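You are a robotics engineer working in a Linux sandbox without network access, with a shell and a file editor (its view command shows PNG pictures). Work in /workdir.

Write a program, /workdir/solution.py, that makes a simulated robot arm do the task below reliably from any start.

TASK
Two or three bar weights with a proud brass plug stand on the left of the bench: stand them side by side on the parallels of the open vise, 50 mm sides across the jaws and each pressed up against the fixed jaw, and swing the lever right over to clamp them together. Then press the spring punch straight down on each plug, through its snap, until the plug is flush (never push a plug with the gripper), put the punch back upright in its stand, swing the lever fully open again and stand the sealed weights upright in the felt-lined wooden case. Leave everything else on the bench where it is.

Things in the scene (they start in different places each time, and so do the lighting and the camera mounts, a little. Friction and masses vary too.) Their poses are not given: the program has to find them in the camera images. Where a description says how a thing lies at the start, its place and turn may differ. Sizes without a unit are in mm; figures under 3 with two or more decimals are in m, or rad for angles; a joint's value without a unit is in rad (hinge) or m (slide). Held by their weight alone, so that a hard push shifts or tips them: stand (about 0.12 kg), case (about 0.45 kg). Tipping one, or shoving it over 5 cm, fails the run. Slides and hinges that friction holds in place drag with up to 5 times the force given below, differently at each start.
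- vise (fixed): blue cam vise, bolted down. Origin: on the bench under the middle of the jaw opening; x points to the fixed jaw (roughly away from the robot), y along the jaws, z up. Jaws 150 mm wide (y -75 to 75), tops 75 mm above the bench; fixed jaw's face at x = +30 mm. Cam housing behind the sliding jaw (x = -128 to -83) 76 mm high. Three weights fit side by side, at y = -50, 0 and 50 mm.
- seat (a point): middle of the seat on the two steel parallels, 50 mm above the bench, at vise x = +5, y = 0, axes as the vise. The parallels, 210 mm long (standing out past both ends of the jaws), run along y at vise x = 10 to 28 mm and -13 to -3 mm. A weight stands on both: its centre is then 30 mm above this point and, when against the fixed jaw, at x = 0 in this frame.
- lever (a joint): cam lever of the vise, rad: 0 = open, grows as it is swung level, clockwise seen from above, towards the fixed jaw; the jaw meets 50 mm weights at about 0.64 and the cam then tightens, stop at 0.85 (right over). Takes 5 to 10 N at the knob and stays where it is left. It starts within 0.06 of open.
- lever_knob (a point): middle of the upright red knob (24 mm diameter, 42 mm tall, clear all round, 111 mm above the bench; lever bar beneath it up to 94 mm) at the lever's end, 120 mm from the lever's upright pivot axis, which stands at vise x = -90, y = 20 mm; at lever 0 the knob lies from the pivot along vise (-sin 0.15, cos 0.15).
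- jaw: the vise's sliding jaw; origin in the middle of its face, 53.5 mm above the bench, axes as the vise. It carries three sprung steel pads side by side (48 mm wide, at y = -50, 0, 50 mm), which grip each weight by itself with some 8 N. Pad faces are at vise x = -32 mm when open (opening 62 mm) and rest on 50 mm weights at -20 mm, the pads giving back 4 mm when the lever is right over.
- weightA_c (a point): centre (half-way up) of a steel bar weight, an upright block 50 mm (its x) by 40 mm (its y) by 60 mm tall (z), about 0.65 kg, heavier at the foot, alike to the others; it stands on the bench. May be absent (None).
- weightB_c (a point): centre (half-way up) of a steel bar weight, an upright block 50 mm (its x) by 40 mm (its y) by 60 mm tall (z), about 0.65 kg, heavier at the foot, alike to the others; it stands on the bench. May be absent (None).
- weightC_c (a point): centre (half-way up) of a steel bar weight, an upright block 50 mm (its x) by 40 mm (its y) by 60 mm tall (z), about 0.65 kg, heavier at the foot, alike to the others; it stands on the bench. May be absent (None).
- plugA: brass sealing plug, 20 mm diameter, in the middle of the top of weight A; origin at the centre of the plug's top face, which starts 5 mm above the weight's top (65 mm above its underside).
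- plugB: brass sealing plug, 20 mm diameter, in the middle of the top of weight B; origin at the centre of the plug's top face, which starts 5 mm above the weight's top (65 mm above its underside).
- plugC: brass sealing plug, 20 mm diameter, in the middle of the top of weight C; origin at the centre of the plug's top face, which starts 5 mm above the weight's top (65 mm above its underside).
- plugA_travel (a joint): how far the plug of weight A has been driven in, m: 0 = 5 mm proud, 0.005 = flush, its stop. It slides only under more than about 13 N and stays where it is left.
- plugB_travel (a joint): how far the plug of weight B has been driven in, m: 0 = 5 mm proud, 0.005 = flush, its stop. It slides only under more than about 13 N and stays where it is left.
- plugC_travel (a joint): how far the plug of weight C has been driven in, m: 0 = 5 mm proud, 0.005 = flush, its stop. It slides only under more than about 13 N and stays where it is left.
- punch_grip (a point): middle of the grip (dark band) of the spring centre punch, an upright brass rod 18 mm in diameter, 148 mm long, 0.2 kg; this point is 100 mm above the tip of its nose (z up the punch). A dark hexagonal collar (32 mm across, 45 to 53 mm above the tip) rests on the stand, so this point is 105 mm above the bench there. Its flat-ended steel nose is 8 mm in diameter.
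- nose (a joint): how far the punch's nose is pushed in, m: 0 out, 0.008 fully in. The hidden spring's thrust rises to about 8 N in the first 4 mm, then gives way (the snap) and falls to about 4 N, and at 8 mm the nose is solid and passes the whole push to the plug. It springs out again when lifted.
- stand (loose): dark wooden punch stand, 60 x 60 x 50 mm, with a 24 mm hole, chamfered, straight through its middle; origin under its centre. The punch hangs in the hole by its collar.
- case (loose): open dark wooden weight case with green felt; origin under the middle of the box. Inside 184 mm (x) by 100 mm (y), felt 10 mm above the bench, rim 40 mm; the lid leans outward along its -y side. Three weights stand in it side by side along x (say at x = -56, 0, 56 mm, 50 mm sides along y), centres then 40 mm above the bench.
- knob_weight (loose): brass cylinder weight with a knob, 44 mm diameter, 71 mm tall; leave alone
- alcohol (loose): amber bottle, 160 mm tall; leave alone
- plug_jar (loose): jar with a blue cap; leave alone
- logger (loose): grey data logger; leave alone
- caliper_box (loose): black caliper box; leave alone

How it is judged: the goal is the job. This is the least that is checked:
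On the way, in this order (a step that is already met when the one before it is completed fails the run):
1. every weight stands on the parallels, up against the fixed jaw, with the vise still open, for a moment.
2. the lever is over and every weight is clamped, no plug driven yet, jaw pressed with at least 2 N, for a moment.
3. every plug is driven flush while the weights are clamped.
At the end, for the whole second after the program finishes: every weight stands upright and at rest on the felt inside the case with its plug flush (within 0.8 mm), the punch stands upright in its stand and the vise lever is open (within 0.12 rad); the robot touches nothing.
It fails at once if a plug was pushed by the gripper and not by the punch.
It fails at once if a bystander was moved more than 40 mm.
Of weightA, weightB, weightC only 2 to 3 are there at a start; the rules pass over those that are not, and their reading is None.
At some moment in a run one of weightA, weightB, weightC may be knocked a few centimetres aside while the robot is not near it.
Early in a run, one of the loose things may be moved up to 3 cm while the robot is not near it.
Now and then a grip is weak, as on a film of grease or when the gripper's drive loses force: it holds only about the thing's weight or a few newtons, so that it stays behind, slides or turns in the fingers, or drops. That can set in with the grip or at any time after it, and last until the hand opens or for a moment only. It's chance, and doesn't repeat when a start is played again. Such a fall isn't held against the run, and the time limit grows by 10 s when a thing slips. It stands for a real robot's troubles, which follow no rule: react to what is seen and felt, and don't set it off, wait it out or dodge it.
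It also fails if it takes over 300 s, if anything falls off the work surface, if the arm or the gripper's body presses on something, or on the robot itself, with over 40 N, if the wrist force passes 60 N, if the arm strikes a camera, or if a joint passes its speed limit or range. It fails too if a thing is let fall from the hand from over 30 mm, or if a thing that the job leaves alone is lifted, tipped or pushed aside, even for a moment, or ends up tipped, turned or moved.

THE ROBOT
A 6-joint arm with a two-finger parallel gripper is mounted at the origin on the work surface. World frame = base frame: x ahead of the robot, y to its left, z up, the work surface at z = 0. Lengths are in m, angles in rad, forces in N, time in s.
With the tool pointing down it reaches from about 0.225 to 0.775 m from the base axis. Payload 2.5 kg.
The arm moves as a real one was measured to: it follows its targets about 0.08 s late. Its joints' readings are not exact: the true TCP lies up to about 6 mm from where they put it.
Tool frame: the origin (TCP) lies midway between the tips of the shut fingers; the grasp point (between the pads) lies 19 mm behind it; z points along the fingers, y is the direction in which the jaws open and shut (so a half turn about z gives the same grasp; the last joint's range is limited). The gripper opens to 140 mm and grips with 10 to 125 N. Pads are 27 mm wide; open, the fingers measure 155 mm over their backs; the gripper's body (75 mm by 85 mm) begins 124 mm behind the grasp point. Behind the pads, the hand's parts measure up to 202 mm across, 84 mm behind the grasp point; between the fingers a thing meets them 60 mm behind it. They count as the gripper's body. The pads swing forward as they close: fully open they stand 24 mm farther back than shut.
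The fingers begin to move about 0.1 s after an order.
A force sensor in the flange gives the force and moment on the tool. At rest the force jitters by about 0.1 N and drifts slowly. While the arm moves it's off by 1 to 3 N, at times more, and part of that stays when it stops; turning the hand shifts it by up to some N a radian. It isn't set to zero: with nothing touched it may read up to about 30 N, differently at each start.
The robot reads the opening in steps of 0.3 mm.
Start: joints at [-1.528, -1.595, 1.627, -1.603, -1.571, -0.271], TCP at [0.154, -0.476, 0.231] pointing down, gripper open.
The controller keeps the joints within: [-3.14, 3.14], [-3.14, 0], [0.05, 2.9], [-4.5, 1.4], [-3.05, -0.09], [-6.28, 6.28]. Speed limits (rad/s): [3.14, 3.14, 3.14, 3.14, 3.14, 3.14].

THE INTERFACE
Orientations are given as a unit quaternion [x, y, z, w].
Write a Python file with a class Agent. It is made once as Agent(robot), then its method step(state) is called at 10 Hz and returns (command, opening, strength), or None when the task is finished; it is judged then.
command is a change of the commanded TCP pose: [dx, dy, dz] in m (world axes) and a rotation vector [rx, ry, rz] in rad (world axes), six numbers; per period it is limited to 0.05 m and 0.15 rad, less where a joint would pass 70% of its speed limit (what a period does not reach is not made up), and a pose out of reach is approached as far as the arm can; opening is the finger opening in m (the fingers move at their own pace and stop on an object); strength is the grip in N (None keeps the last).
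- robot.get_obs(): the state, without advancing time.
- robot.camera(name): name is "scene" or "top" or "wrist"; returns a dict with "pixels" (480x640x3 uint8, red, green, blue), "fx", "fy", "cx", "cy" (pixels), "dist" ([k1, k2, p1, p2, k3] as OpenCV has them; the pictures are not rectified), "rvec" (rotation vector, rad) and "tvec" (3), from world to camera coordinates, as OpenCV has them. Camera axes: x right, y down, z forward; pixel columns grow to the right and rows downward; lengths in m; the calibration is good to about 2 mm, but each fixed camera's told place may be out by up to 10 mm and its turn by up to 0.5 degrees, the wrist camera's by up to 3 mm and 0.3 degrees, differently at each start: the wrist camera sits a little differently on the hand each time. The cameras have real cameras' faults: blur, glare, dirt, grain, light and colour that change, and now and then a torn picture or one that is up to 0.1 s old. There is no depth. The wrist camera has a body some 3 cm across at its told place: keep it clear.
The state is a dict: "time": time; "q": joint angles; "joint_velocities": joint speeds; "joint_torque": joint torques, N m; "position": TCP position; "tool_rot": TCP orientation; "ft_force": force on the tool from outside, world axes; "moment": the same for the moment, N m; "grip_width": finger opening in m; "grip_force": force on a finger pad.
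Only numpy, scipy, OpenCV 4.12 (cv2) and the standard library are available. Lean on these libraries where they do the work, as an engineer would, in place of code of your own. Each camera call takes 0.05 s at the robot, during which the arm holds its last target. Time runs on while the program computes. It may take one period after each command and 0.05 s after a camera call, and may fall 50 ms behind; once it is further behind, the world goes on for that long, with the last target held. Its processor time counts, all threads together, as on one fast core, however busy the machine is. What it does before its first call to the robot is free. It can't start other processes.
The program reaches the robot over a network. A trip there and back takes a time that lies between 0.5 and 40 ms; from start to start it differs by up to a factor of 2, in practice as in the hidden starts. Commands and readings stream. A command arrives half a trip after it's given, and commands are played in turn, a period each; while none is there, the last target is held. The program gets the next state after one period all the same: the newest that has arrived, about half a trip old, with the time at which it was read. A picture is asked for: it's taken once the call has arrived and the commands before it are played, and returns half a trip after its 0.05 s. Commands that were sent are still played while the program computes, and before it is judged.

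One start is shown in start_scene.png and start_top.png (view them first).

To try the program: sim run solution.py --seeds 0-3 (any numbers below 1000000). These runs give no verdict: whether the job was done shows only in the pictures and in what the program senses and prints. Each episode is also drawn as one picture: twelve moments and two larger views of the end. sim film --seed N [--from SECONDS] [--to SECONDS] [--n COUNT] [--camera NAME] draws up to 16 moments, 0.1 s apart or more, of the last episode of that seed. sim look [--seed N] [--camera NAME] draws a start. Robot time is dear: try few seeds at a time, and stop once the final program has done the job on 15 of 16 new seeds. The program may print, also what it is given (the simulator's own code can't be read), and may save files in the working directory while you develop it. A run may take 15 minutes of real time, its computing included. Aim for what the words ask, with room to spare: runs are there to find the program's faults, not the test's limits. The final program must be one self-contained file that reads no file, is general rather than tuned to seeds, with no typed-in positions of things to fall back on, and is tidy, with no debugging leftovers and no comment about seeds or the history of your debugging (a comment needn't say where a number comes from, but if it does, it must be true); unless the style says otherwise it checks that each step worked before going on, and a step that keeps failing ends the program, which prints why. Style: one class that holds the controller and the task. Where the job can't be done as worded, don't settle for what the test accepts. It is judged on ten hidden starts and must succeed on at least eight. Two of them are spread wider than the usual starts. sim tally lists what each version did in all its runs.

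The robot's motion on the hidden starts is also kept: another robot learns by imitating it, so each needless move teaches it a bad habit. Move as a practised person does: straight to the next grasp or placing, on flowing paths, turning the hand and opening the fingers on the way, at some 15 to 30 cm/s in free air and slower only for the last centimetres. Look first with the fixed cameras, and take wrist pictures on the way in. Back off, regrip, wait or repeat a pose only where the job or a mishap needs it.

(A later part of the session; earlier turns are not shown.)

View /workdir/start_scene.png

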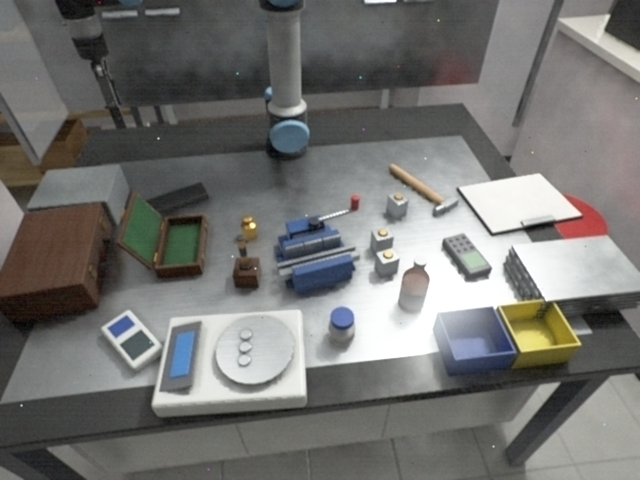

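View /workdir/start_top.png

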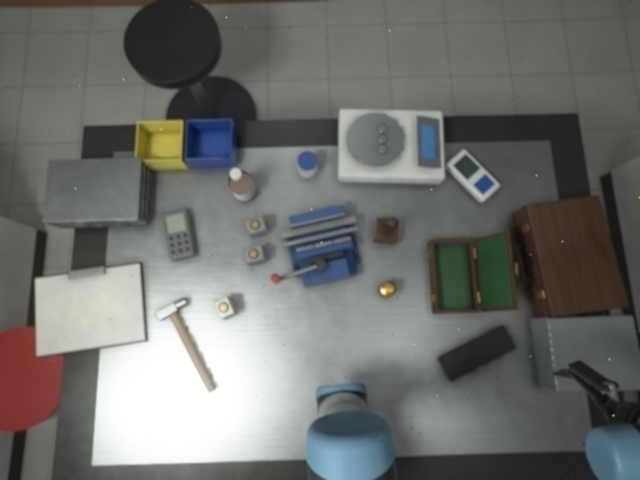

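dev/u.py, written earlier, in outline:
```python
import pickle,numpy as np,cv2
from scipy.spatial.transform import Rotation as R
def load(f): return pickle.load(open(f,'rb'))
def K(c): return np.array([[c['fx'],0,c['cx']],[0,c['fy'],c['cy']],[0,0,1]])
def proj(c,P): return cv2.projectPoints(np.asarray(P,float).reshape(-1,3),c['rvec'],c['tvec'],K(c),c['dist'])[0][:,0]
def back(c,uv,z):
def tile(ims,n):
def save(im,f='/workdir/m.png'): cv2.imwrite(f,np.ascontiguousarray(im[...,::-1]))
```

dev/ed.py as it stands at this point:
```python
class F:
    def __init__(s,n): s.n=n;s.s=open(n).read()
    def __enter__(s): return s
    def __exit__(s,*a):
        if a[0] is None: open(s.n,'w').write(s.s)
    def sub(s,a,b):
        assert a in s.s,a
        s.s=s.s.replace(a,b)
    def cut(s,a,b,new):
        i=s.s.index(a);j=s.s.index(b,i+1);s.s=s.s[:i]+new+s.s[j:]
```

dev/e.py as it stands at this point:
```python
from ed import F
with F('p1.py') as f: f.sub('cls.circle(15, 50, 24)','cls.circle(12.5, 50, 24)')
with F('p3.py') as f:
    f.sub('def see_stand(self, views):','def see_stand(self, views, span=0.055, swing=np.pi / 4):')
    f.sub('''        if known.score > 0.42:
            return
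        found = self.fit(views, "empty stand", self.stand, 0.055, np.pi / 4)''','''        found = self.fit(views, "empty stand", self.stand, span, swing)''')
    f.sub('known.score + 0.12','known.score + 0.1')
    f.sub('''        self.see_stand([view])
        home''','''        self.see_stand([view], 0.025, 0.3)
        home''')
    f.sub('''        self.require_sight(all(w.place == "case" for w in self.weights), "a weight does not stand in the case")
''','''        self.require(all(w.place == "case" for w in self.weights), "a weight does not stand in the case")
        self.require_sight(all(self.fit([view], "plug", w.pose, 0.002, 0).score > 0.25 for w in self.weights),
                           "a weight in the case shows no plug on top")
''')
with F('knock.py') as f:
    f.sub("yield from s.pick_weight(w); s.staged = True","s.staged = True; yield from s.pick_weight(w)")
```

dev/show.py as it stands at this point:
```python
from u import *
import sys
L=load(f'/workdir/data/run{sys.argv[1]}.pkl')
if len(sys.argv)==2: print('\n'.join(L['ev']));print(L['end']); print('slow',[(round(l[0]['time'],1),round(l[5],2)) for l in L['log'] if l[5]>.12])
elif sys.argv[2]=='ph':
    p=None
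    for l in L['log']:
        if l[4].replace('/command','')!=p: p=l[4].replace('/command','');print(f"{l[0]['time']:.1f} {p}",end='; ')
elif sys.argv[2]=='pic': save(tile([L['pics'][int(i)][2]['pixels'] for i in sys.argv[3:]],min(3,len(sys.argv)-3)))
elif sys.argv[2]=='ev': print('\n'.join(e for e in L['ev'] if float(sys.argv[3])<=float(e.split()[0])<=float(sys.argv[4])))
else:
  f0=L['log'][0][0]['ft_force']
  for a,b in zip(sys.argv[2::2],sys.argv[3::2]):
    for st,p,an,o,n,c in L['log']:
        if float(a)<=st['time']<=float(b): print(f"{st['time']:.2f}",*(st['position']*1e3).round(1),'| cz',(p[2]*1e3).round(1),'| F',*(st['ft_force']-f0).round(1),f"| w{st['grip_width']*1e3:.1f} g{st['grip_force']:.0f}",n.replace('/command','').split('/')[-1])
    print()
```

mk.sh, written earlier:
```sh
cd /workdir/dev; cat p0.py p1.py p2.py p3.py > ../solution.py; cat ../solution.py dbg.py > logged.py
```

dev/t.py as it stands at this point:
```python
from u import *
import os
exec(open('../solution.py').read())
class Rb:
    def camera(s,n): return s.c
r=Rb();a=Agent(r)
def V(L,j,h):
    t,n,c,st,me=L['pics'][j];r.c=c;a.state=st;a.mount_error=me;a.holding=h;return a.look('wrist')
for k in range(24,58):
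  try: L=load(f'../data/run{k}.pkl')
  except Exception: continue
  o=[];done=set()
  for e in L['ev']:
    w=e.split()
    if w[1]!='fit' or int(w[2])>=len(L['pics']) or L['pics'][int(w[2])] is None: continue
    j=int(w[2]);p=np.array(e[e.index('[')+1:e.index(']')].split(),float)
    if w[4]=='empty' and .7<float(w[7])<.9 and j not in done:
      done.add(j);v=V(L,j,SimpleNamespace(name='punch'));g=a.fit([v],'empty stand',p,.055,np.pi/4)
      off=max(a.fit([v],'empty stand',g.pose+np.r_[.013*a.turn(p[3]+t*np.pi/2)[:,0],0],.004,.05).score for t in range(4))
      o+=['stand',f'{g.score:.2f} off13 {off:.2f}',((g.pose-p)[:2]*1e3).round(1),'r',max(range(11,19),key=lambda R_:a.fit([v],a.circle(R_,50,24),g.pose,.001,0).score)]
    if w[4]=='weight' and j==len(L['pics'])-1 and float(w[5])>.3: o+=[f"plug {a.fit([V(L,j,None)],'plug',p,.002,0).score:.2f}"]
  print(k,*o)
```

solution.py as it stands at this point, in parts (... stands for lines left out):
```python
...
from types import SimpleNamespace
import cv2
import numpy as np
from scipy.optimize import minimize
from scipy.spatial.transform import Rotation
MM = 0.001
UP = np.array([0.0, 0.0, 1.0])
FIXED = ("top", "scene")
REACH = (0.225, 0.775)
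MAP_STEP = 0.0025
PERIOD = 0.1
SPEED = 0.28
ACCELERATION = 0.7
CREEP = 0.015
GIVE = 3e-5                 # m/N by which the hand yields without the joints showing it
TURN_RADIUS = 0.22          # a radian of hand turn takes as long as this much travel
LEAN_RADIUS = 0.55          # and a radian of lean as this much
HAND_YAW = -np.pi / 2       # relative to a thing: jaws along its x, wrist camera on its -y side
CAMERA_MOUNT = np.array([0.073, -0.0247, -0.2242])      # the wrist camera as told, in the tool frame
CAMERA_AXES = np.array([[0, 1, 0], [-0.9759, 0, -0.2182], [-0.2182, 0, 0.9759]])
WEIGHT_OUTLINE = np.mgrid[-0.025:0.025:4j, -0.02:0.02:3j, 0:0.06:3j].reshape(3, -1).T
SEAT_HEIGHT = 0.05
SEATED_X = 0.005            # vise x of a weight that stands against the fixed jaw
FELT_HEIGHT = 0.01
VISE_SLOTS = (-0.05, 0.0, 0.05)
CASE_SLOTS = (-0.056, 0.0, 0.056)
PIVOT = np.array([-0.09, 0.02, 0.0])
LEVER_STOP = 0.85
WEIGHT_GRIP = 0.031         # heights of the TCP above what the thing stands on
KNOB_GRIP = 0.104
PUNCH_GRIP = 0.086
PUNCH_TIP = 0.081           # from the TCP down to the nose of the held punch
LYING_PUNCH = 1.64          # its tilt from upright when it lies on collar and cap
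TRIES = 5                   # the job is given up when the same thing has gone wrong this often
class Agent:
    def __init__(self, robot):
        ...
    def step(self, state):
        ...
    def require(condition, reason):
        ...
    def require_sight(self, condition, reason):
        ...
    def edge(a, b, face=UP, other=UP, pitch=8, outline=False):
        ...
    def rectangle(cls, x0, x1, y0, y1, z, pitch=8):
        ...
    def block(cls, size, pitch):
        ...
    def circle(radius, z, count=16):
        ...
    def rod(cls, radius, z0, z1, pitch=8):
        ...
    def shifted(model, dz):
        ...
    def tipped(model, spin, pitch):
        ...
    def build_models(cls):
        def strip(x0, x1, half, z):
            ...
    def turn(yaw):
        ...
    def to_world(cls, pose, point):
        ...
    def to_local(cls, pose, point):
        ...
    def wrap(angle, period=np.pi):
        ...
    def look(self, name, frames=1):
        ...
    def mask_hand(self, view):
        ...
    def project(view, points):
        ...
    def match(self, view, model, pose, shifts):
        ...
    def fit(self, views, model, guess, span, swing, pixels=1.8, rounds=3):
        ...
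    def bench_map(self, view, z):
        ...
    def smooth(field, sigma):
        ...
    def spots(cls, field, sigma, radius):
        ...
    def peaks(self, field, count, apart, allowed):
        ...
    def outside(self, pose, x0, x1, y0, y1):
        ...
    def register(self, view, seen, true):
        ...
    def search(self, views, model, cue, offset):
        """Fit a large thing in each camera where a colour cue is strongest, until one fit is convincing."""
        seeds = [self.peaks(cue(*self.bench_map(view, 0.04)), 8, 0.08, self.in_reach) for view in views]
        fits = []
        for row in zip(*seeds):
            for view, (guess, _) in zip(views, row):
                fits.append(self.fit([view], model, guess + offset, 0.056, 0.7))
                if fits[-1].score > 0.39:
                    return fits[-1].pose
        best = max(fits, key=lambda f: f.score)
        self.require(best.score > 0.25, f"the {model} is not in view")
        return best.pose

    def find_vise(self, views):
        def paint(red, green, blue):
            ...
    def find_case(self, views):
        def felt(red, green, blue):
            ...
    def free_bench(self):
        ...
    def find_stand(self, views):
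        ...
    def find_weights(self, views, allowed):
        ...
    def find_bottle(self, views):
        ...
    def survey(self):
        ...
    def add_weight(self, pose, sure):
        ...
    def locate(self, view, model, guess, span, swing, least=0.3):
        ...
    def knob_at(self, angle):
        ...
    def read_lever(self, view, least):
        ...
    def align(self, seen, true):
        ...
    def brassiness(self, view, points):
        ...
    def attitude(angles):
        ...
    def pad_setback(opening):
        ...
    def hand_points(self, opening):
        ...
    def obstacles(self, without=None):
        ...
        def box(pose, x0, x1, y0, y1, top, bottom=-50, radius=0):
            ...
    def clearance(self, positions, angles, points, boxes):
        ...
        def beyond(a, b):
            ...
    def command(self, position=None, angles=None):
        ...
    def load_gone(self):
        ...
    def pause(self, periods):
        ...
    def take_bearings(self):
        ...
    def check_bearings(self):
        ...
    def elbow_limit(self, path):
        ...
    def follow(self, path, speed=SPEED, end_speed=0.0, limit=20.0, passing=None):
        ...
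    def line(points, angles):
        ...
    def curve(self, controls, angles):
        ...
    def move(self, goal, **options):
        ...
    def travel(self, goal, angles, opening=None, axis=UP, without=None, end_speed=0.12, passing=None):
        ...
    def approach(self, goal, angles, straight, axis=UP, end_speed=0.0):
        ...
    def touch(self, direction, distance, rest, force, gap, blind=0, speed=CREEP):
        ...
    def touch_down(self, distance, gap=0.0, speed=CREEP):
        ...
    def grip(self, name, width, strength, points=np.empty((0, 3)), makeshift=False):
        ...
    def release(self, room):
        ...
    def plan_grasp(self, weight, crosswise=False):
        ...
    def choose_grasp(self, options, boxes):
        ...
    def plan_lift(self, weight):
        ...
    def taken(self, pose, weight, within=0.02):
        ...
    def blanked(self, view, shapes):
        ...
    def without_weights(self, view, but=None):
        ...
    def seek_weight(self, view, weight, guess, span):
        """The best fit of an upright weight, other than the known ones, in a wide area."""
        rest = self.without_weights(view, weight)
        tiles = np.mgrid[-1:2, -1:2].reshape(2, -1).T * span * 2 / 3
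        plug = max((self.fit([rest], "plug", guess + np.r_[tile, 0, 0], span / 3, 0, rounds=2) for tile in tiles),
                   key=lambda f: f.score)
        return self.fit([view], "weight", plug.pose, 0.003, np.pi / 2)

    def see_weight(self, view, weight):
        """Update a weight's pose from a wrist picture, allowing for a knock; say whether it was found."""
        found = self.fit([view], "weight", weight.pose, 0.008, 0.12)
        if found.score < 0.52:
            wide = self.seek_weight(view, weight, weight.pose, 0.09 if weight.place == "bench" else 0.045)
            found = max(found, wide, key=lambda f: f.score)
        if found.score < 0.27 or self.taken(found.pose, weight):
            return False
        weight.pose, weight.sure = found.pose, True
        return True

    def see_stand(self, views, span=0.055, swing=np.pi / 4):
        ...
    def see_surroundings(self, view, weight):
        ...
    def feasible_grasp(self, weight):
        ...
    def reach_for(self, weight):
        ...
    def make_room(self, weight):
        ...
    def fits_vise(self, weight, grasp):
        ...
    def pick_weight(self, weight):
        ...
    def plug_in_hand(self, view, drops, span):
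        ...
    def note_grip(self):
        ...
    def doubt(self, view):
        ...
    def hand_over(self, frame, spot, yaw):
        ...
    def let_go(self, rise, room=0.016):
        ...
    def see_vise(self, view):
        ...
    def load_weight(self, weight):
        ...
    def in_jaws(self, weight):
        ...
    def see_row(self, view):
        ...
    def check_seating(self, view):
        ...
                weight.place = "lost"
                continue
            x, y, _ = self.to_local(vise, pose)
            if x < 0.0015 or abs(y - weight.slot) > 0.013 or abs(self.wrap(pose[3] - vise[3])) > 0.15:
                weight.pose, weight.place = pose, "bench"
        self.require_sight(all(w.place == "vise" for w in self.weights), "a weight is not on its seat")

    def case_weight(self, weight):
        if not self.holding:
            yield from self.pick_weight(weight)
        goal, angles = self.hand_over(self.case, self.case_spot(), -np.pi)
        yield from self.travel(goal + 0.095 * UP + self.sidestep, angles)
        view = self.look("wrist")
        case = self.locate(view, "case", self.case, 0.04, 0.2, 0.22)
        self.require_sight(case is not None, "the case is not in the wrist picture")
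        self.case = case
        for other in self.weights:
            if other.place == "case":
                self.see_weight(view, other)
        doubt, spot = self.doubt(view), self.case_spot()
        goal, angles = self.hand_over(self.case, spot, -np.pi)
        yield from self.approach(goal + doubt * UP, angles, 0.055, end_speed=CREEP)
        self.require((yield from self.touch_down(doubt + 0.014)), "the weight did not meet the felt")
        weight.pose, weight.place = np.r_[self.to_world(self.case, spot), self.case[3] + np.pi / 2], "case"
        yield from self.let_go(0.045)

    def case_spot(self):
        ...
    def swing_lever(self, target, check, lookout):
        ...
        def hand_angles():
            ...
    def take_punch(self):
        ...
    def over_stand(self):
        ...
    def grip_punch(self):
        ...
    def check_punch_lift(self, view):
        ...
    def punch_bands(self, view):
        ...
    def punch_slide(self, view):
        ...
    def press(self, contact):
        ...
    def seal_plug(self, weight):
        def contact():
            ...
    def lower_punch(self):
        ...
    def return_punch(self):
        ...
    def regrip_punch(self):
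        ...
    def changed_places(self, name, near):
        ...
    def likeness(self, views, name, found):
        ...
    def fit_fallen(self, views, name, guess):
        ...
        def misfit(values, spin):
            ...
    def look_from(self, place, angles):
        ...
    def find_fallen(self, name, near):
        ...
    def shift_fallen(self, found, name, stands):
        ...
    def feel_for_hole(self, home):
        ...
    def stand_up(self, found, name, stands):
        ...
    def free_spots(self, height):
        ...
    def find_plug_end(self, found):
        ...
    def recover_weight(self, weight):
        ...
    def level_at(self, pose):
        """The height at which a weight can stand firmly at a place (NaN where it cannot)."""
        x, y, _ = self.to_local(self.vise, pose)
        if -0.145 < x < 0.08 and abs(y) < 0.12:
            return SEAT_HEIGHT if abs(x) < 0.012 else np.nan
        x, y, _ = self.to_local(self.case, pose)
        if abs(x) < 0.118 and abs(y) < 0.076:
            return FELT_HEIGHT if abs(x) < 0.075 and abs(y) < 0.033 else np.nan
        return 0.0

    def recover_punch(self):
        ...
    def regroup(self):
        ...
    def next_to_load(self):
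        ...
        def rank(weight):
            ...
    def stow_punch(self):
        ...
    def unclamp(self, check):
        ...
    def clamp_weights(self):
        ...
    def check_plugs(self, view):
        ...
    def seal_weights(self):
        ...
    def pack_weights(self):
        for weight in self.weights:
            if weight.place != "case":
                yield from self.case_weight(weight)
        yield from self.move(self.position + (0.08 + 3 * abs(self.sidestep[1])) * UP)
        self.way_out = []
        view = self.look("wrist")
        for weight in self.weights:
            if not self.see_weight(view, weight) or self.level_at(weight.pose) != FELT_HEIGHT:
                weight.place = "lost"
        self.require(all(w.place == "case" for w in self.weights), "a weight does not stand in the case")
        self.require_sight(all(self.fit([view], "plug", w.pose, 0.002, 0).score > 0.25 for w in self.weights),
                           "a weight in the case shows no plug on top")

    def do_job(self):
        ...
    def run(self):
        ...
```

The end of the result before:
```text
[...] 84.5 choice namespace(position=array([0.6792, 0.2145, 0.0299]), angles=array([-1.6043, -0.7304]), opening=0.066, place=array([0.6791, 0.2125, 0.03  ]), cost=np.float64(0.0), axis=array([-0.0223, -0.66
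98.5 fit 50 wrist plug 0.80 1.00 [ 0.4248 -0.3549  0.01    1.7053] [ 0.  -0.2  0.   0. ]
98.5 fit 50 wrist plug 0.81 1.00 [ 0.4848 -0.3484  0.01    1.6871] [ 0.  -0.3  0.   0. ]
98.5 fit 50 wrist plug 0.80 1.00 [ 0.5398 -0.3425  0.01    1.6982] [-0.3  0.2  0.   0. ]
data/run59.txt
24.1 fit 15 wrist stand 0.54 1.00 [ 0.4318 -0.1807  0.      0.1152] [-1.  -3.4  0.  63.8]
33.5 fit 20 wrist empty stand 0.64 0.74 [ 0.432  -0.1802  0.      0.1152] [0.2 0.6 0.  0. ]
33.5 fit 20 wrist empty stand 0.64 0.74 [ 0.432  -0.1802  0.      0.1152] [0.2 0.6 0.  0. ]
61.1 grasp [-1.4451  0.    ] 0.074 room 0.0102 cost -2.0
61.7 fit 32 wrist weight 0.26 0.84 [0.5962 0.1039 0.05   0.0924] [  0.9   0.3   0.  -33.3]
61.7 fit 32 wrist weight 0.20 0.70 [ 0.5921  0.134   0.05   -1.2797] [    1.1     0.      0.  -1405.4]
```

```bash
cd /workdir && awk '$1>53' data/run59.txt | grep -E "weight|row"; cd dev; cat > t.py <<'E'
from u import *
exec(open('../solution.py').read())
class Rb:
    def camera(s,n): return s.c
r=Rb();a=Agent(r);n=0;lo=[]
for k in range(11,61):
  try: L=load(f'../data/run{k}.pkl')
  except Exception: continue
  ph={round(l[0]['time'],1):l[4] for l in L['log']}
  for e in L['ev']:
    w=e.split()
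    if w[1]!='fit' or w[4]!='weight' or int(w[2])>=len(L['pics']) or L['pics'][int(w[2])] is None or float(w[5])<.27 or 'reach_for' not in ph.get(float(w[0]),''): continue
    p=np.array(e[e.index('[')+1:e.index(']')].split(),float)
    t,nm,c,st,me=L['pics'][int(w[2])];r.c=c;a.state=st;a.mount_error=me;s=a.fit([a.look('wrist')],'plug',p,.002,0).score;n+=1
    if float(w[5])<.45 or s<.45: print(k,w[0],w[5],w[6],f'plug {s:.2f}',p[2],e[e.rindex('['):])
print(n)
E
python3 t.py
```

```text
54.2 row 28 1 101:0.16 -54:0.12 39:0.09 -99:0.08 moved [0, 0]
54.2 fit 28 wrist weight 0.23 1.00 [0.6207 0.0562 0.05   0.1336] [  1.8 -10.4   0.  -24.9]
54.2 fit 28 wrist weight 0.28 0.98 [0.6006 0.0942 0.05   0.0563] [  -0.7    1.1    0.  -102.3]
54.6 row 29 1 105:0.18 46:0.15 -47:0.12 -83:0.10 moved [0, 0]
54.6 fit 29 wrist weight 0.31 1.00 [0.5966 0.1013 0.05   0.1114] [-4.   7.1  0.  55.2]
54.6 fit 29 wrist weight 0.25 0.72 [0.6059 0.1329 0.05   1.2131] [  -3.6    2.8    0.  1156.8]
57.1 fit 30 wrist weight 0.29 0.95 [0.5957 0.1028 0.05   0.1019] [-0.9  1.5  0.  -9.5]
57.1 fit 30 wrist weight 0.24 0.59 [ 0.5971  0.1341  0.05   -1.4879] [    6.1     0.5     0.  -1599.3]
59.5 fit 31 wrist weight 0.27 0.96 [0.5952 0.1036 0.05   0.1257] [-0.5  0.8  0.  23.8]
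59.5 fit 31 wrist weight 0.25 0.59 [0.5977 0.1352 0.05   1.5905] [   4.8    1.4    0.  1488.6]
61.7 fit 32 wrist weight 0.26 0.84 [0.5962 0.1039 0.05   0.0924] [  0.9   0.3   0.  -33.3]
61.7 fit 32 wrist weight 0.20 0.70 [ 0.5921  0.134   0.05   -1.2797] [    1.1     0.      0.  -1405.4]
42 4.1 0.35 1.00 plug 0.84 0.0 [11.3  2.9  0.  16.1]
43 4.5 0.44 1.00 plug 0.83 0.0 [  1.4   5.5   0.  -26.7]
43 4.5 0.44 1.00 plug 0.83 0.0 [  0.3  -1.7   0.  -32.2]
45 4.2 0.44 0.52 plug 0.60 0.0 [-3.2 -3.1  0.  35.3]
47 3.8 0.42 1.00 plug 0.82 0.0 [  0.7   8.4   0.  -16. ]
47 3.8 0.42 1.00 plug 0.82 0.0 [ -0.9   0.2   0.  -16. ]
47 3.8 0.35 1.00 plug 0.80 0.0 [    0.3     3.1     0.  -1407.3]
47 10.4 0.28 1.00 plug 0.81 0.0 [  0.2   1.7   0.  -32.4]
47 10.4 0.37 1.00 plug 0.81 0.0 [    0.2     0.7     0.  -1360. ]
47 12.9 0.36 1.00 plug 0.73 0.0 [ -3.4   0.2   0.  -41. ]
47 12.9 0.35 1.00 plug 0.73 0.0 [  0.5   0.2   0.  -40.9]
47 12.9 0.34 1.00 plug 0.69 0.0 [   -4.1     5.1     0.  -1412.4]
47 20.1 0.28 1.00 plug 0.82 0.0 [-0.3 -0.3  0.  -5.4]
47 21.7 0.42 1.00 plug 0.83 0.0 [  3.6   0.8   0.  -50.6]
47 21.7 0.43 1.00 plug 0.83 0.0 [-0.5 -0.2  0.  40.4]
47 28.6 0.28 0.46 plug 0.22 0.05 [   -7.1    -5.9     0.  -1582.4]
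47 28.6 0.27 0.48 plug 0.29 0.05 [    4.4     0.2     0.  -1470.3]
48 3.6 0.35 1.00 plug 0.81 0.0 [ -3.6   2.6   0.  150.2]
48 3.6 0.41 0.77 plug 0.69 0.0 [  0.2  -0.2   0.  -75.5]
50 4.5 0.38 0.61 plug 0.51 0.0 [   3.2   -3.6    0.  -101. ]
50 11.8 0.38 0.46 plug 0.57 0.0 [-2.4  0.5  0.  15.2]
50 66.4 0.40 1.00 plug 0.80 0.05 [ -3.7  -0.6   0.  189. ]
51 10.9 0.39 0.55 plug 0.78 0.0 [-3.   5.1  0.  35.3]
53 11.0 0.38 0.54 plug 0.78 0.0 [-3.6  5.1  0.  41.2]
55 3.7 0.42 1.00 plug 0.81 0.0 [  2.2   6.2   0.  -48.1]
55 3.7 0.42 1.00 plug 0.81 0.0 [  0.2  -0.3   0.  -53.6]
56 54.2 0.29 0.79 plug 0.18 0.05 [    3.8     5.1     0.  -1561.6]
56 90.2 0.42 1.00 plug 0.10 0.0 [ 2.9  5.6  0.  31.7]
57 88.3 0.41 1.00 plug 0.14 0.0 [ 3.   4.7  0.  42.3]
58 3.6 0.42 1.00 plug 0.81 0.0 [  2.4   6.3   0.  -48.1]
58 3.6 0.42 1.00 plug 0.81 0.0 [  0.3  -0.3   0.  -48.3]
59 4.2 0.44 1.00 plug 0.76 0.0 [ 2.4 -0.9  0.  43. ]
59 54.2 0.28 0.98 plug 0.30 0.05 [  -0.7    1.1    0.  -102.3]
59 54.6 0.31 1.00 plug 0.23 0.05 [-4.   7.1  0.  55.2]
59 57.1 0.29 0.95 plug 0.21 0.05 [-0.9  1.5  0.  -9.5]
59 59.5 0.27 0.96 plug 0.24 0.05 [-0.5  0.8  0.  23.8]
60 10.8 0.38 0.54 plug 0.78 0.0 [-3.6  5.3  0.  47.1]
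150
```

```bash
cd /workdir/dev && cat > e.py <<'E'
from ed import F
with F('p3.py') as f:
    f.sub('''    def see_weight(''','''    def shows_plug(self, view, pose):
        return self.fit([view], "plug", pose, 0.002, 0).score > 0.35

    def see_weight(''')
    f.sub('''        if found.score < 0.27 or self.taken(found.pose, weight):''','''        plain = found.score > 0.5 or (found.score > 0.27 and self.shows_plug(view, found.pose))
        if not plain or self.taken(found.pose, weight):''')
    f.sub('''all(self.fit([view], "plug", w.pose, 0.002, 0).score > 0.25 for w in self.weights),
                           "a weight in the case shows no plug on top")''','''all(self.shows_plug(view, w.pose) for w in self.weights), "a weight shows no plug on top")''')
E
python3 e.py && sh mk.sh; awk 'length>120' ../solution.py; cd ..; diff dev/v_prev.py solution.py | grep -c '^[<>]'; sim run dev/knocking.py --seeds 212; sim run solution.py --seeds 300-307
```

```text
75
seed 212: ran (101.8 s, 10.43 s of it while the program computed)
  peaks (forces smoothed over 0.04 s; joint_speed as a share of its limit): {'wrist_N': 25.19, 'joint_speed': 0.54}
  printed:
    run file 61
    6.0 s: the weight slipped out of the fingers
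    staged 55.8167
    56.8 s: a weight is not where it was
    Done: 2 weights sealed and in the case.
seed 212 drawn, picture: /workdir/pics/film_137_212.png
1 run
seed 300: ran (79.03 s, 0.79 s of it while the program computed)
  peaks (forces smoothed over 0.04 s; joint_speed as a share of its limit): {'wrist_N': 33.57, 'joint_speed': 0.43}
  printed:
    36.2 s: the punch slides in the fingers
    60.3 s: the hand met something on its way
    Done: 3 weights sealed and in the case.
seed 301: ran (53.38 s, 0.57 s of it while the program computed)
  peaks (forces smoothed over 0.04 s; joint_speed as a share of its limit): {'wrist_N': 25.95, 'joint_speed': 0.54}
  printed:
    Done: 2 weights sealed and in the case.
seed 302: ran (75.02 s, 0.57 s of it while the program computed)
  peaks (forces smoothed over 0.04 s; joint_speed as a share of its limit): {'wrist_N': 26.11, 'joint_speed': 0.4}
  printed:
    19.6 s: the weight slipped out of the fingers
    33.6 s: the punch slides in the fingers
    72.3 s: a weight shows no plug on top
    Done: 3 weights sealed and in the case.
seed 303: ran (85.43 s, 0.92 s of it while the program computed)
  peaks (forces smoothed over 0.04 s; joint_speed as a share of its limit): {'wrist_N': 27.09, 'joint_speed': 0.51}
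  printed:
    70.4 s: a weight does not stand in the case
    77.2 s: a weight does not stand in the case
    Done: 3 weights sealed and in the case.
seed 304: ran (57.73 s, 0.57 s of it while the program computed)
  peaks (forces smoothed over 0.04 s; joint_speed as a share of its limit): {'wrist_N': 25.84, 'joint_speed': 0.38}
  printed:
    23.0 s: the punch slides in the fingers
    25.0 s: the punch slides in the fingers
    Done: 2 weights sealed and in the case.
seed 305: ran (68.01 s, 0.59 s of it while the program computed)
  peaks (forces smoothed over 0.04 s; joint_speed as a share of its limit): {'wrist_N': 22.95, 'joint_speed': 0.37}
  printed:
    Done: 3 weights sealed and in the case.
seed 306: ran (58.48 s, 0.57 s of it while the program computed)
  peaks (forces smoothed over 0.04 s; joint_speed as a share of its limit): {'wrist_N': 27.71, 'joint_speed': 0.53}
  printed:
    43.7 s: the weight slipped out of the fingers
    Done: 2 weights sealed and in the case.
seed 307: ran (52.84 s, 0.44 s of it while the program computed)
  peaks (forces smoothed over 0.04 s; joint_speed as a share of its limit): {'wrist_N': 23.19, 'joint_speed': 0.34}
  printed:
    Done: 2 weights sealed and in the case.
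seed 300 drawn, picture: /workdir/pics/film_145_300.png
seed 301 drawn, picture: /workdir/pics/film_145_301.png
seed 302 drawn, picture: /workdir/pics/film_145_302.png
seed 303 drawn, picture: /workdir/pics/film_145_303.png
seed 304 drawn, picture: /workdir/pics/film_145_304.png
seed 305 drawn, picture: /workdir/pics/film_145_305.png
seed 306 drawn, picture: /workdir/pics/film_145_306.png
seed 307 drawn, picture: /workdir/pics/film_145_307.png
8 run
```

```bash
cd /workdir && sim film --seed 303 --from 69.3 --to 85.4 --n 16 --camera wrist; sim film --seed 300 --from 57.5 --to 63 --n 12 --camera wrist; sim film --seed 302 --from 72.3 --to 75 --n 4 --camera wrist; cd dev; python3 -c "
import cv2,glob,numpy as np
ims=[cv2.imread(glob.glob(f'../pics/part_*_{s}.png')[0]) for s in (300,302)]
ims=[cv2.resize(i,(1200,i.shape[0]*1200//i.shape[1])) for i in ims]
cv2.imwrite('../n.png',np.vstack(ims))
cv2.imwrite('../m.png',np.vstack([cv2.imread(glob.glob('../pics/part_*_303.png')[0]),cv2.imread('../pics/film_145_303.png')[675:]]))"
```

View /workdir/m.png

View /workdir/n.png

```text
picture: /workdir/pics/part_10_303.png
picture: /workdir/pics/part_11_300.png
picture: /workdir/pics/part_12_302.png
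```

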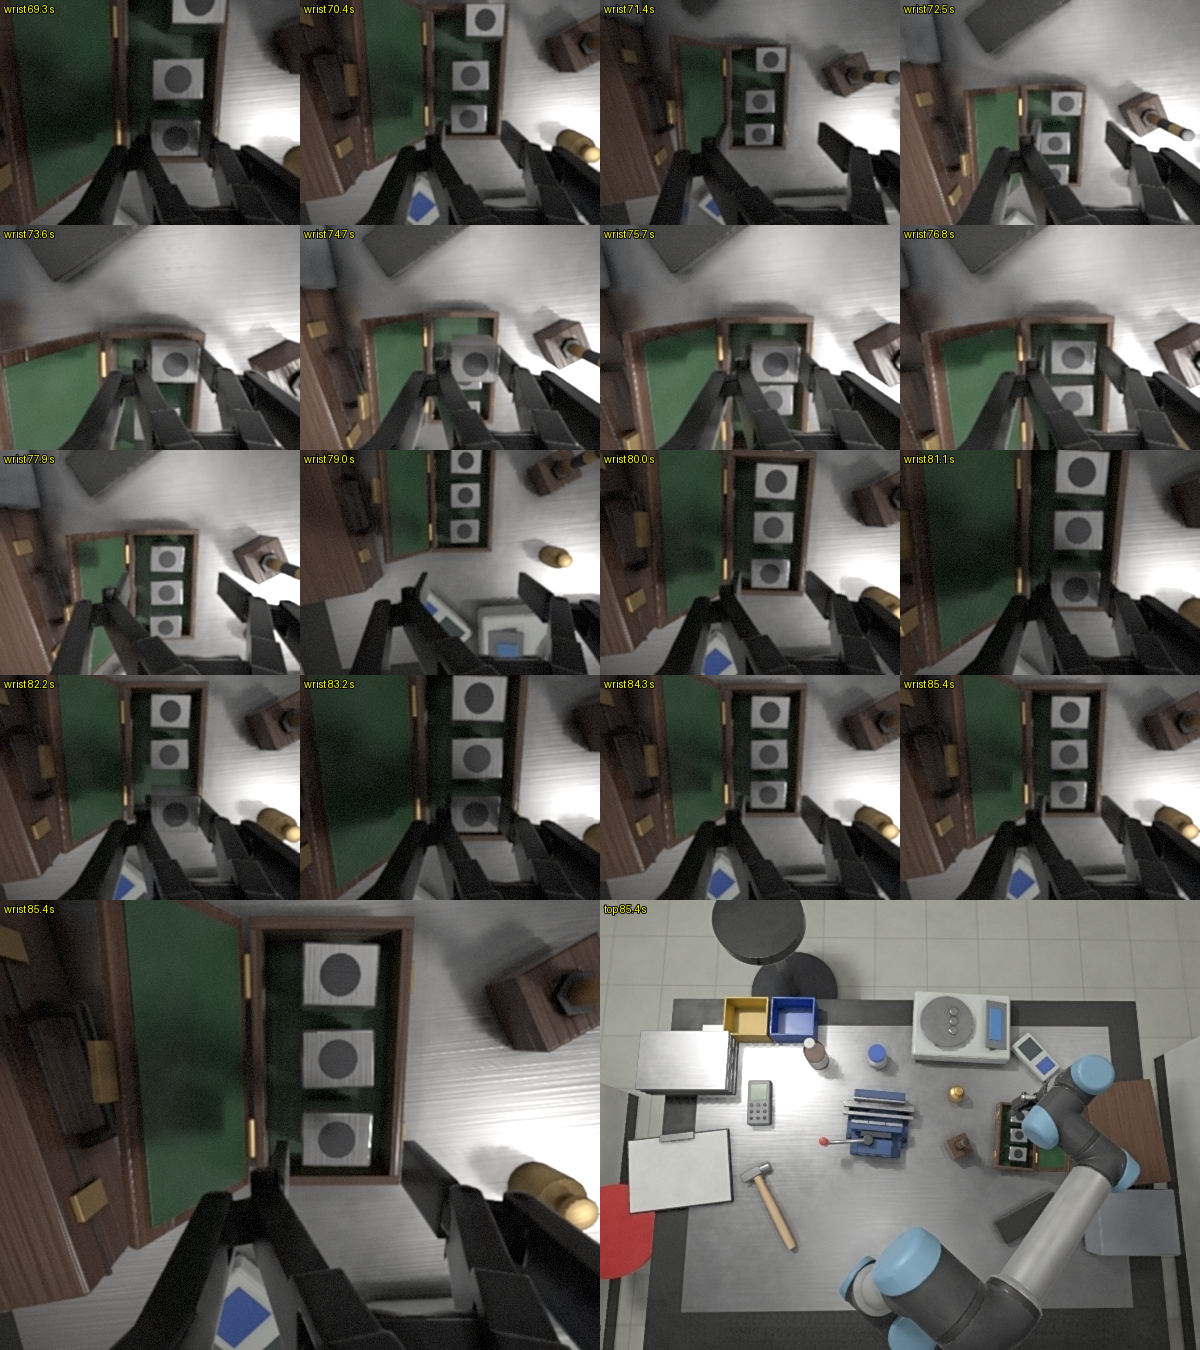

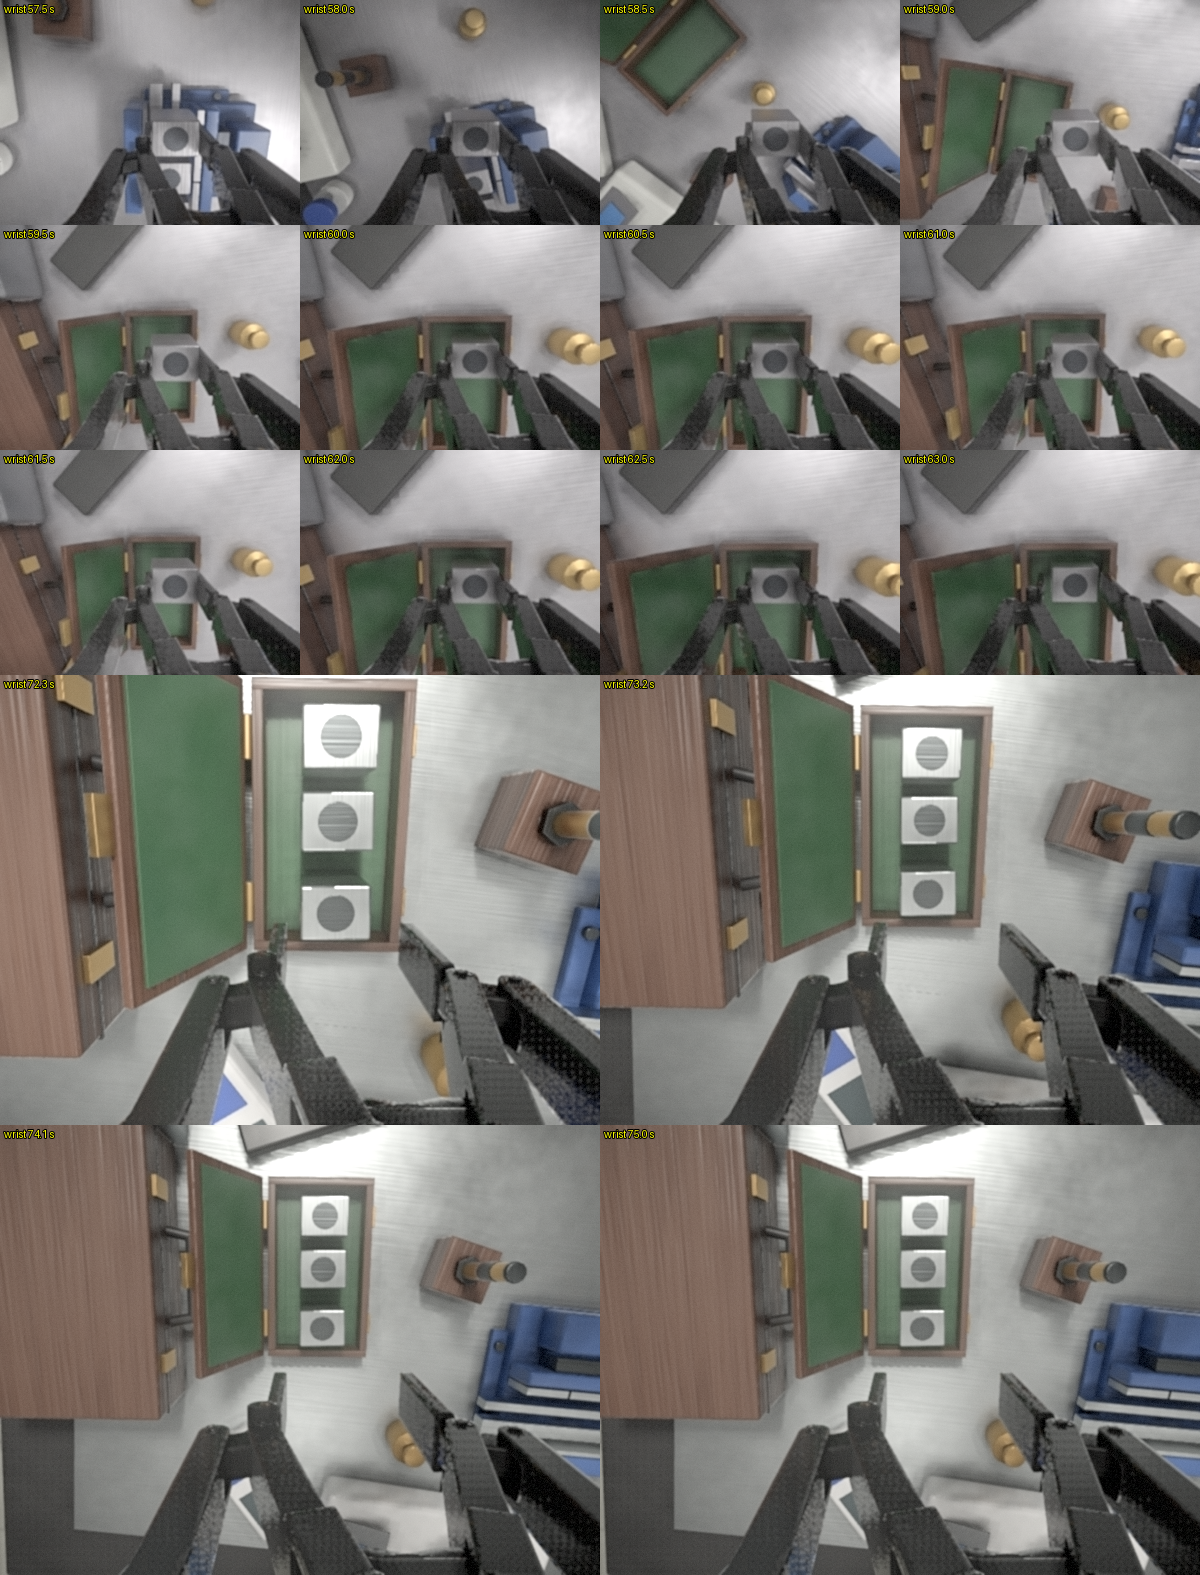

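```bash
cd /workdir/dev && cat > e.py <<'E'
from ed import F
with F('p3.py') as f:
    f.sub('''    def case_weight(self, weight):
''','''    def case_weight(self, weight):
        if weight.place == "lost":
            yield from self.recover_weight(weight)
            if weight.pose[2] == FELT_HEIGHT:
                weight.place = "case"
                return
''')
    f.sub("abs(x) < 0.075 and abs(y) < 0.033","abs(x) < 0.079 and abs(y) < 0.035")
    f.sub('''        yield from self.move(self.position + (0.08 + 3 * abs(self.sidestep[1])) * UP)
        self.way_out = []
        view = self.look("wrist")
''','''        yield from self.move(np.r_[self.position[:2], max(self.position[2], 0.12) + 3 * abs(self.sidestep[1])])
        self.way_out = []
        yield from self.pause(2)
        view = self.look("wrist")
''')
E
python3 e.py && sh mk.sh; awk 'length>120' ../solution.py; cd ..; sim film --seed 300 --from 59.8 --to 60.7 --n 4 --camera scene; sim run dev/logged.py --seeds 300,303
```

View /workdir/pics/part_13_300.png

```text
picture: /workdir/pics/part_13_300.png
seed 300: ran (76.5 s, 0.66 s of it while the program computed)
  peaks (forces smoothed over 0.04 s; joint_speed as a share of its limit): {'wrist_N': 26.04, 'joint_speed': 0.42}
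  printed:
    run file 63
    Done: 3 weights sealed and in the case.
seed 303: ran (71.73 s, 0.69 s of it while the program computed)
  peaks (forces smoothed over 0.04 s; joint_speed as a share of its limit): {'wrist_N': 26.6, 'joint_speed': 0.51}
  printed:
    run file 62
    Done: 3 weights sealed and in the case.
seed 300 drawn, picture: /workdir/pics/film_147_300.png
seed 303 drawn, picture: /workdir/pics/film_147_303.png
2 run
```

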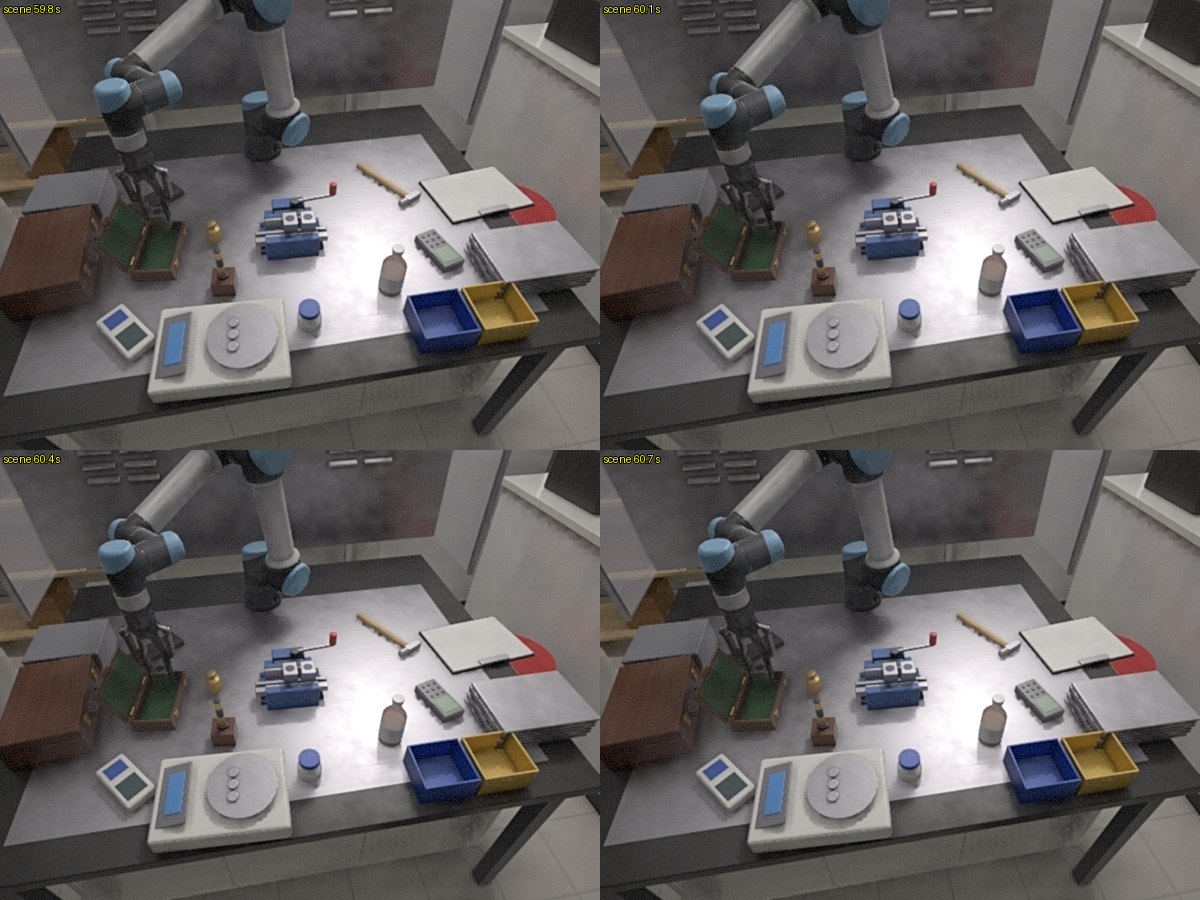

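```bash
cd /workdir/dev && grep -E "wrist case" ../data/run63.txt;  t=$(grep "wrist case" ../data/run63.txt | head -1 | cut -d' ' -f1); python3 show.py 63 $(python3 -c "print($t-1.2,$t+1.8)"); grep -h "wrist case" ../data/run[2-6]?.txt | sed 's/.*\] \[//; s/\]//' | awk '{printf "(%.0f %.0f %.0f) ", $1,$2,$4}'
```

```text
58.6 fit 32 wrist case 0.33 0.51 [ 0.4955 -0.3423  0.     -0.1277] [-2.3 -3.2  0.  17.5]
65.3 fit 35 wrist case 0.50 0.65 [ 0.4957 -0.3426  0.     -0.1139] [ 0.2 -0.3  0.  13.8]
72.5 fit 38 wrist case 0.52 0.75 [ 0.4962 -0.3437  0.     -0.1124] [ 0.5 -1.   0.   1.5]
57.48 501.3 -85.0 159.4 | cz 166.5 | F 0.1 -0.3 -9.2 | w48.9 g31 travel
57.58 495.8 -108.0 163.3 | cz 168.6 | F -0.4 -1.0 -7.3 | w48.9 g31 travel
57.67 490.3 -130.9 166.2 | cz 169.9 | F -2.2 -1.4 -7.1 | w48.9 g31 travel
57.77 484.8 -153.8 168.2 | cz 170.5 | F -0.2 -0.5 -6.6 | w48.9 g31 travel
57.88 479.3 -176.8 169.4 | cz 170.2 | F -3.0 -0.1 -6.1 | w48.9 g31 travel
57.98 473.8 -199.7 169.8 | cz 169.0 | F -0.3 1.2 -5.2 | w48.9 g31 travel
58.08 468.2 -222.6 169.4 | cz 166.7 | F -1.9 1.8 -6.2 | w48.9 g31 travel
58.17 462.7 -245.6 168.0 | cz 162.6 | F -1.2 0.9 -6.5 | w48.9 g31 travel
58.27 457.2 -268.5 165.3 | cz 156.1 | F -0.2 0.2 -6.5 | w48.9 g31 travel
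58.38 451.8 -291.0 160.8 | cz 146.9 | F 0.8 2.0 -5.5 | w48.9 g31 travel
58.48 447.1 -310.4 153.8 | cz 136.0 | F -2.1 1.0 -7.4 | w48.9 g31 travel
58.58 443.9 -323.0 144.3 | cz 123.2 | F -1.2 0.7 -6.9 | w48.9 g31 follow
58.82 442.8 -328.3 132.4 | cz 110.6 | F -1.3 0.8 -3.7 | w48.9 g31 follow
58.92 441.9 -329.4 120.6 | cz 99.0 | F -0.8 1.8 -7.7 | w48.9 g31 follow
59.02 440.7 -331.0 108.1 | cz 86.9 | F -0.8 0.6 -5.6 | w48.9 g31 follow
59.12 440.2 -331.8 96.3 | cz 74.0 | F -1.4 -1.5 -7.2 | w48.9 g31 follow
59.22 440.2 -331.9 84.1 | cz 61.0 | F -0.5 0.2 -5.9 | w48.9 g31 follow
59.32 440.2 -331.8 71.2 | cz 49.6 | F 0.6 0.7 -6.8 | w48.9 g31 follow
59.42 440.1 -331.8 58.6 | cz 44.7 | F -1.0 0.4 -5.2 | w48.9 g31 follow
59.52 440.0 -331.6 48.6 | cz 43.2 | F -1.4 -0.3 -7.8 | w48.9 g31 touch
59.62 440.0 -331.7 44.0 | cz 41.7 | F -1.0 0.9 -6.7 | w48.9 g31 touch
59.72 440.1 -331.7 42.2 | cz 40.2 | F -1.4 0.4 -6.4 | w48.9 g31 touch
59.82 440.5 -332.2 41.5 | cz 42.1 | F -3.5 3.2 11.6 | w48.9 g33 touch
59.92 440.8 -332.4 41.5 | cz 42.1 | F -0.5 1.4 5.8 | w48.9 g32 release
60.02 440.4 -332.0 41.8 | cz 42.1 | F -0.7 0.3 -4.4 | w48.9 g31 release
60.12 440.5 -332.2 42.0 | cz 45.4 | F -1.2 1.0 0.2 | w64.5 g0 travel
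60.22 440.4 -332.1 42.8 | cz 55.2 | F -1.7 0.4 -1.0 | w65.1 g0 travel
60.32 440.3 -332.0 47.4 | cz 71.7 | F -1.3 0.8 -1.7 | w65.1 g0 travel

(-24 13 6) (0 -0 8) (-3 0 13) (-21 -15 199) (-5 -5 68) (-0 -2 -12) (-6 6 29) (1 -1 -2) (1 -1 4) (-3 -9 10) (1 -1 -8) (0 -0 10) (-5 -1 21) (2 -0 -2) (1 0 12) (-4 -9 30) (1 -0 2) (1 -0 4) (-3 -1 3) (2 -1 -2) (-5 -2 14) (1 -0 3) (-0 -1 -6) (-3 -3 29) (1 6 -6) (0 -1 9) (-1 -14 11) (2 -0 5) (1 -1 6) (-17 -12 18) (1 -1 0) (0 0 11) (-4 -6 25) (1 -1 8) (-6 -3 21) (2 -1 -2) (1 -1 0) (-3 -11 18) (2 -1 -5) (1 -1 0) (-4 -10 13) (2 -1 -2) (1 -1 -2) (-3 -10 18) (2 -1 -5) (-5 -9 32) (2 7 -8) (-5 17 18) (2 -1 5) (-4 -10 16) (2 -1 -2) (1 -1 0) (-5 -3 22) (2 -1 -5) (-5 18 19) (-4 -10 13) (2 -1 -3) (0 -1 -3) (-5 18 24) (2 -2 -2) (-2 2 19) (-3 2 -2) (2 -1 -6) (-2 -3 18) (0 -0 14) (0 -1 2)
```

```bash
cd /workdir && sed -i 's/seeds = \[self.peaks/guesses = [self.peaks/; s/zip(\*seeds)/zip(*guesses)/' dev/p1.py && sh dev/mk.sh && grep -n -i seed solution.py; awk 'length>120' solution.py; md5sum solution.py; sim run solution.py --seeds 400-407 | grep -v drawn
```

```text
f5458c0d65b26b7c3e9e06006ff95dc6  solution.py
seed 400: ran (72.41 s, 0.59 s of it while the program computed)
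  peaks (forces smoothed over 0.04 s; joint_speed as a share of its limit): {'wrist_N': 25.22, 'joint_speed': 0.52}
  printed:
    Done: 3 weights sealed and in the case.
seed 401: ran (58.58 s, 0.47 s of it while the program computed)
  peaks (forces smoothed over 0.04 s; joint_speed as a share of its limit): {'wrist_N': 27.39, 'joint_speed': 0.32}
  printed:
    12.0 s: the weight slipped out of the fingers
    Done: 2 weights sealed and in the case.
seed 402: ran (53.38 s, 0.49 s of it while the program computed)
  peaks (forces smoothed over 0.04 s; joint_speed as a share of its limit): {'wrist_N': 23.79, 'joint_speed': 0.37}
  printed:
    Done: 2 weights sealed and in the case.
seed 403: ran (53.26 s, 0.55 s of it while the program computed)
  peaks (forces smoothed over 0.04 s; joint_speed as a share of its limit): {'wrist_N': 28.91, 'joint_speed': 0.38}
  printed:
    Done: 2 weights sealed and in the case.
seed 404: ran (58.86 s, 0.45 s of it while the program computed)
  peaks (forces smoothed over 0.04 s; joint_speed as a share of its limit): {'wrist_N': 25.49, 'joint_speed': 0.53}
  printed:
    6.1 s: the weight slipped out of the fingers
    Done: 2 weights sealed and in the case.
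seed 405: ran (114.57 s, 12.63 s of it while the program computed)
  peaks (forces smoothed over 0.04 s; joint_speed as a share of its limit): {'wrist_N': 22.37, 'joint_speed': 0.43}
  printed:
    62.2 s: a weight is not where it was
    Done: 3 weights sealed and in the case.
seed 406: ran (84.75 s, 0.72 s of it while the program computed)
  peaks (forces smoothed over 0.04 s; joint_speed as a share of its limit): {'wrist_N': 27.16, 'joint_speed': 0.47}
  printed:
    45.1 s: a plug still stands proud
    Done: 3 weights sealed and in the case.
seed 407: ran (54.79 s, 0.43 s of it while the program computed)
  peaks (forces smoothed over 0.04 s; joint_speed as a share of its limit): {'wrist_N': 24.63, 'joint_speed': 0.5}
  printed:
    Done: 2 weights sealed and in the case.
8 run
```

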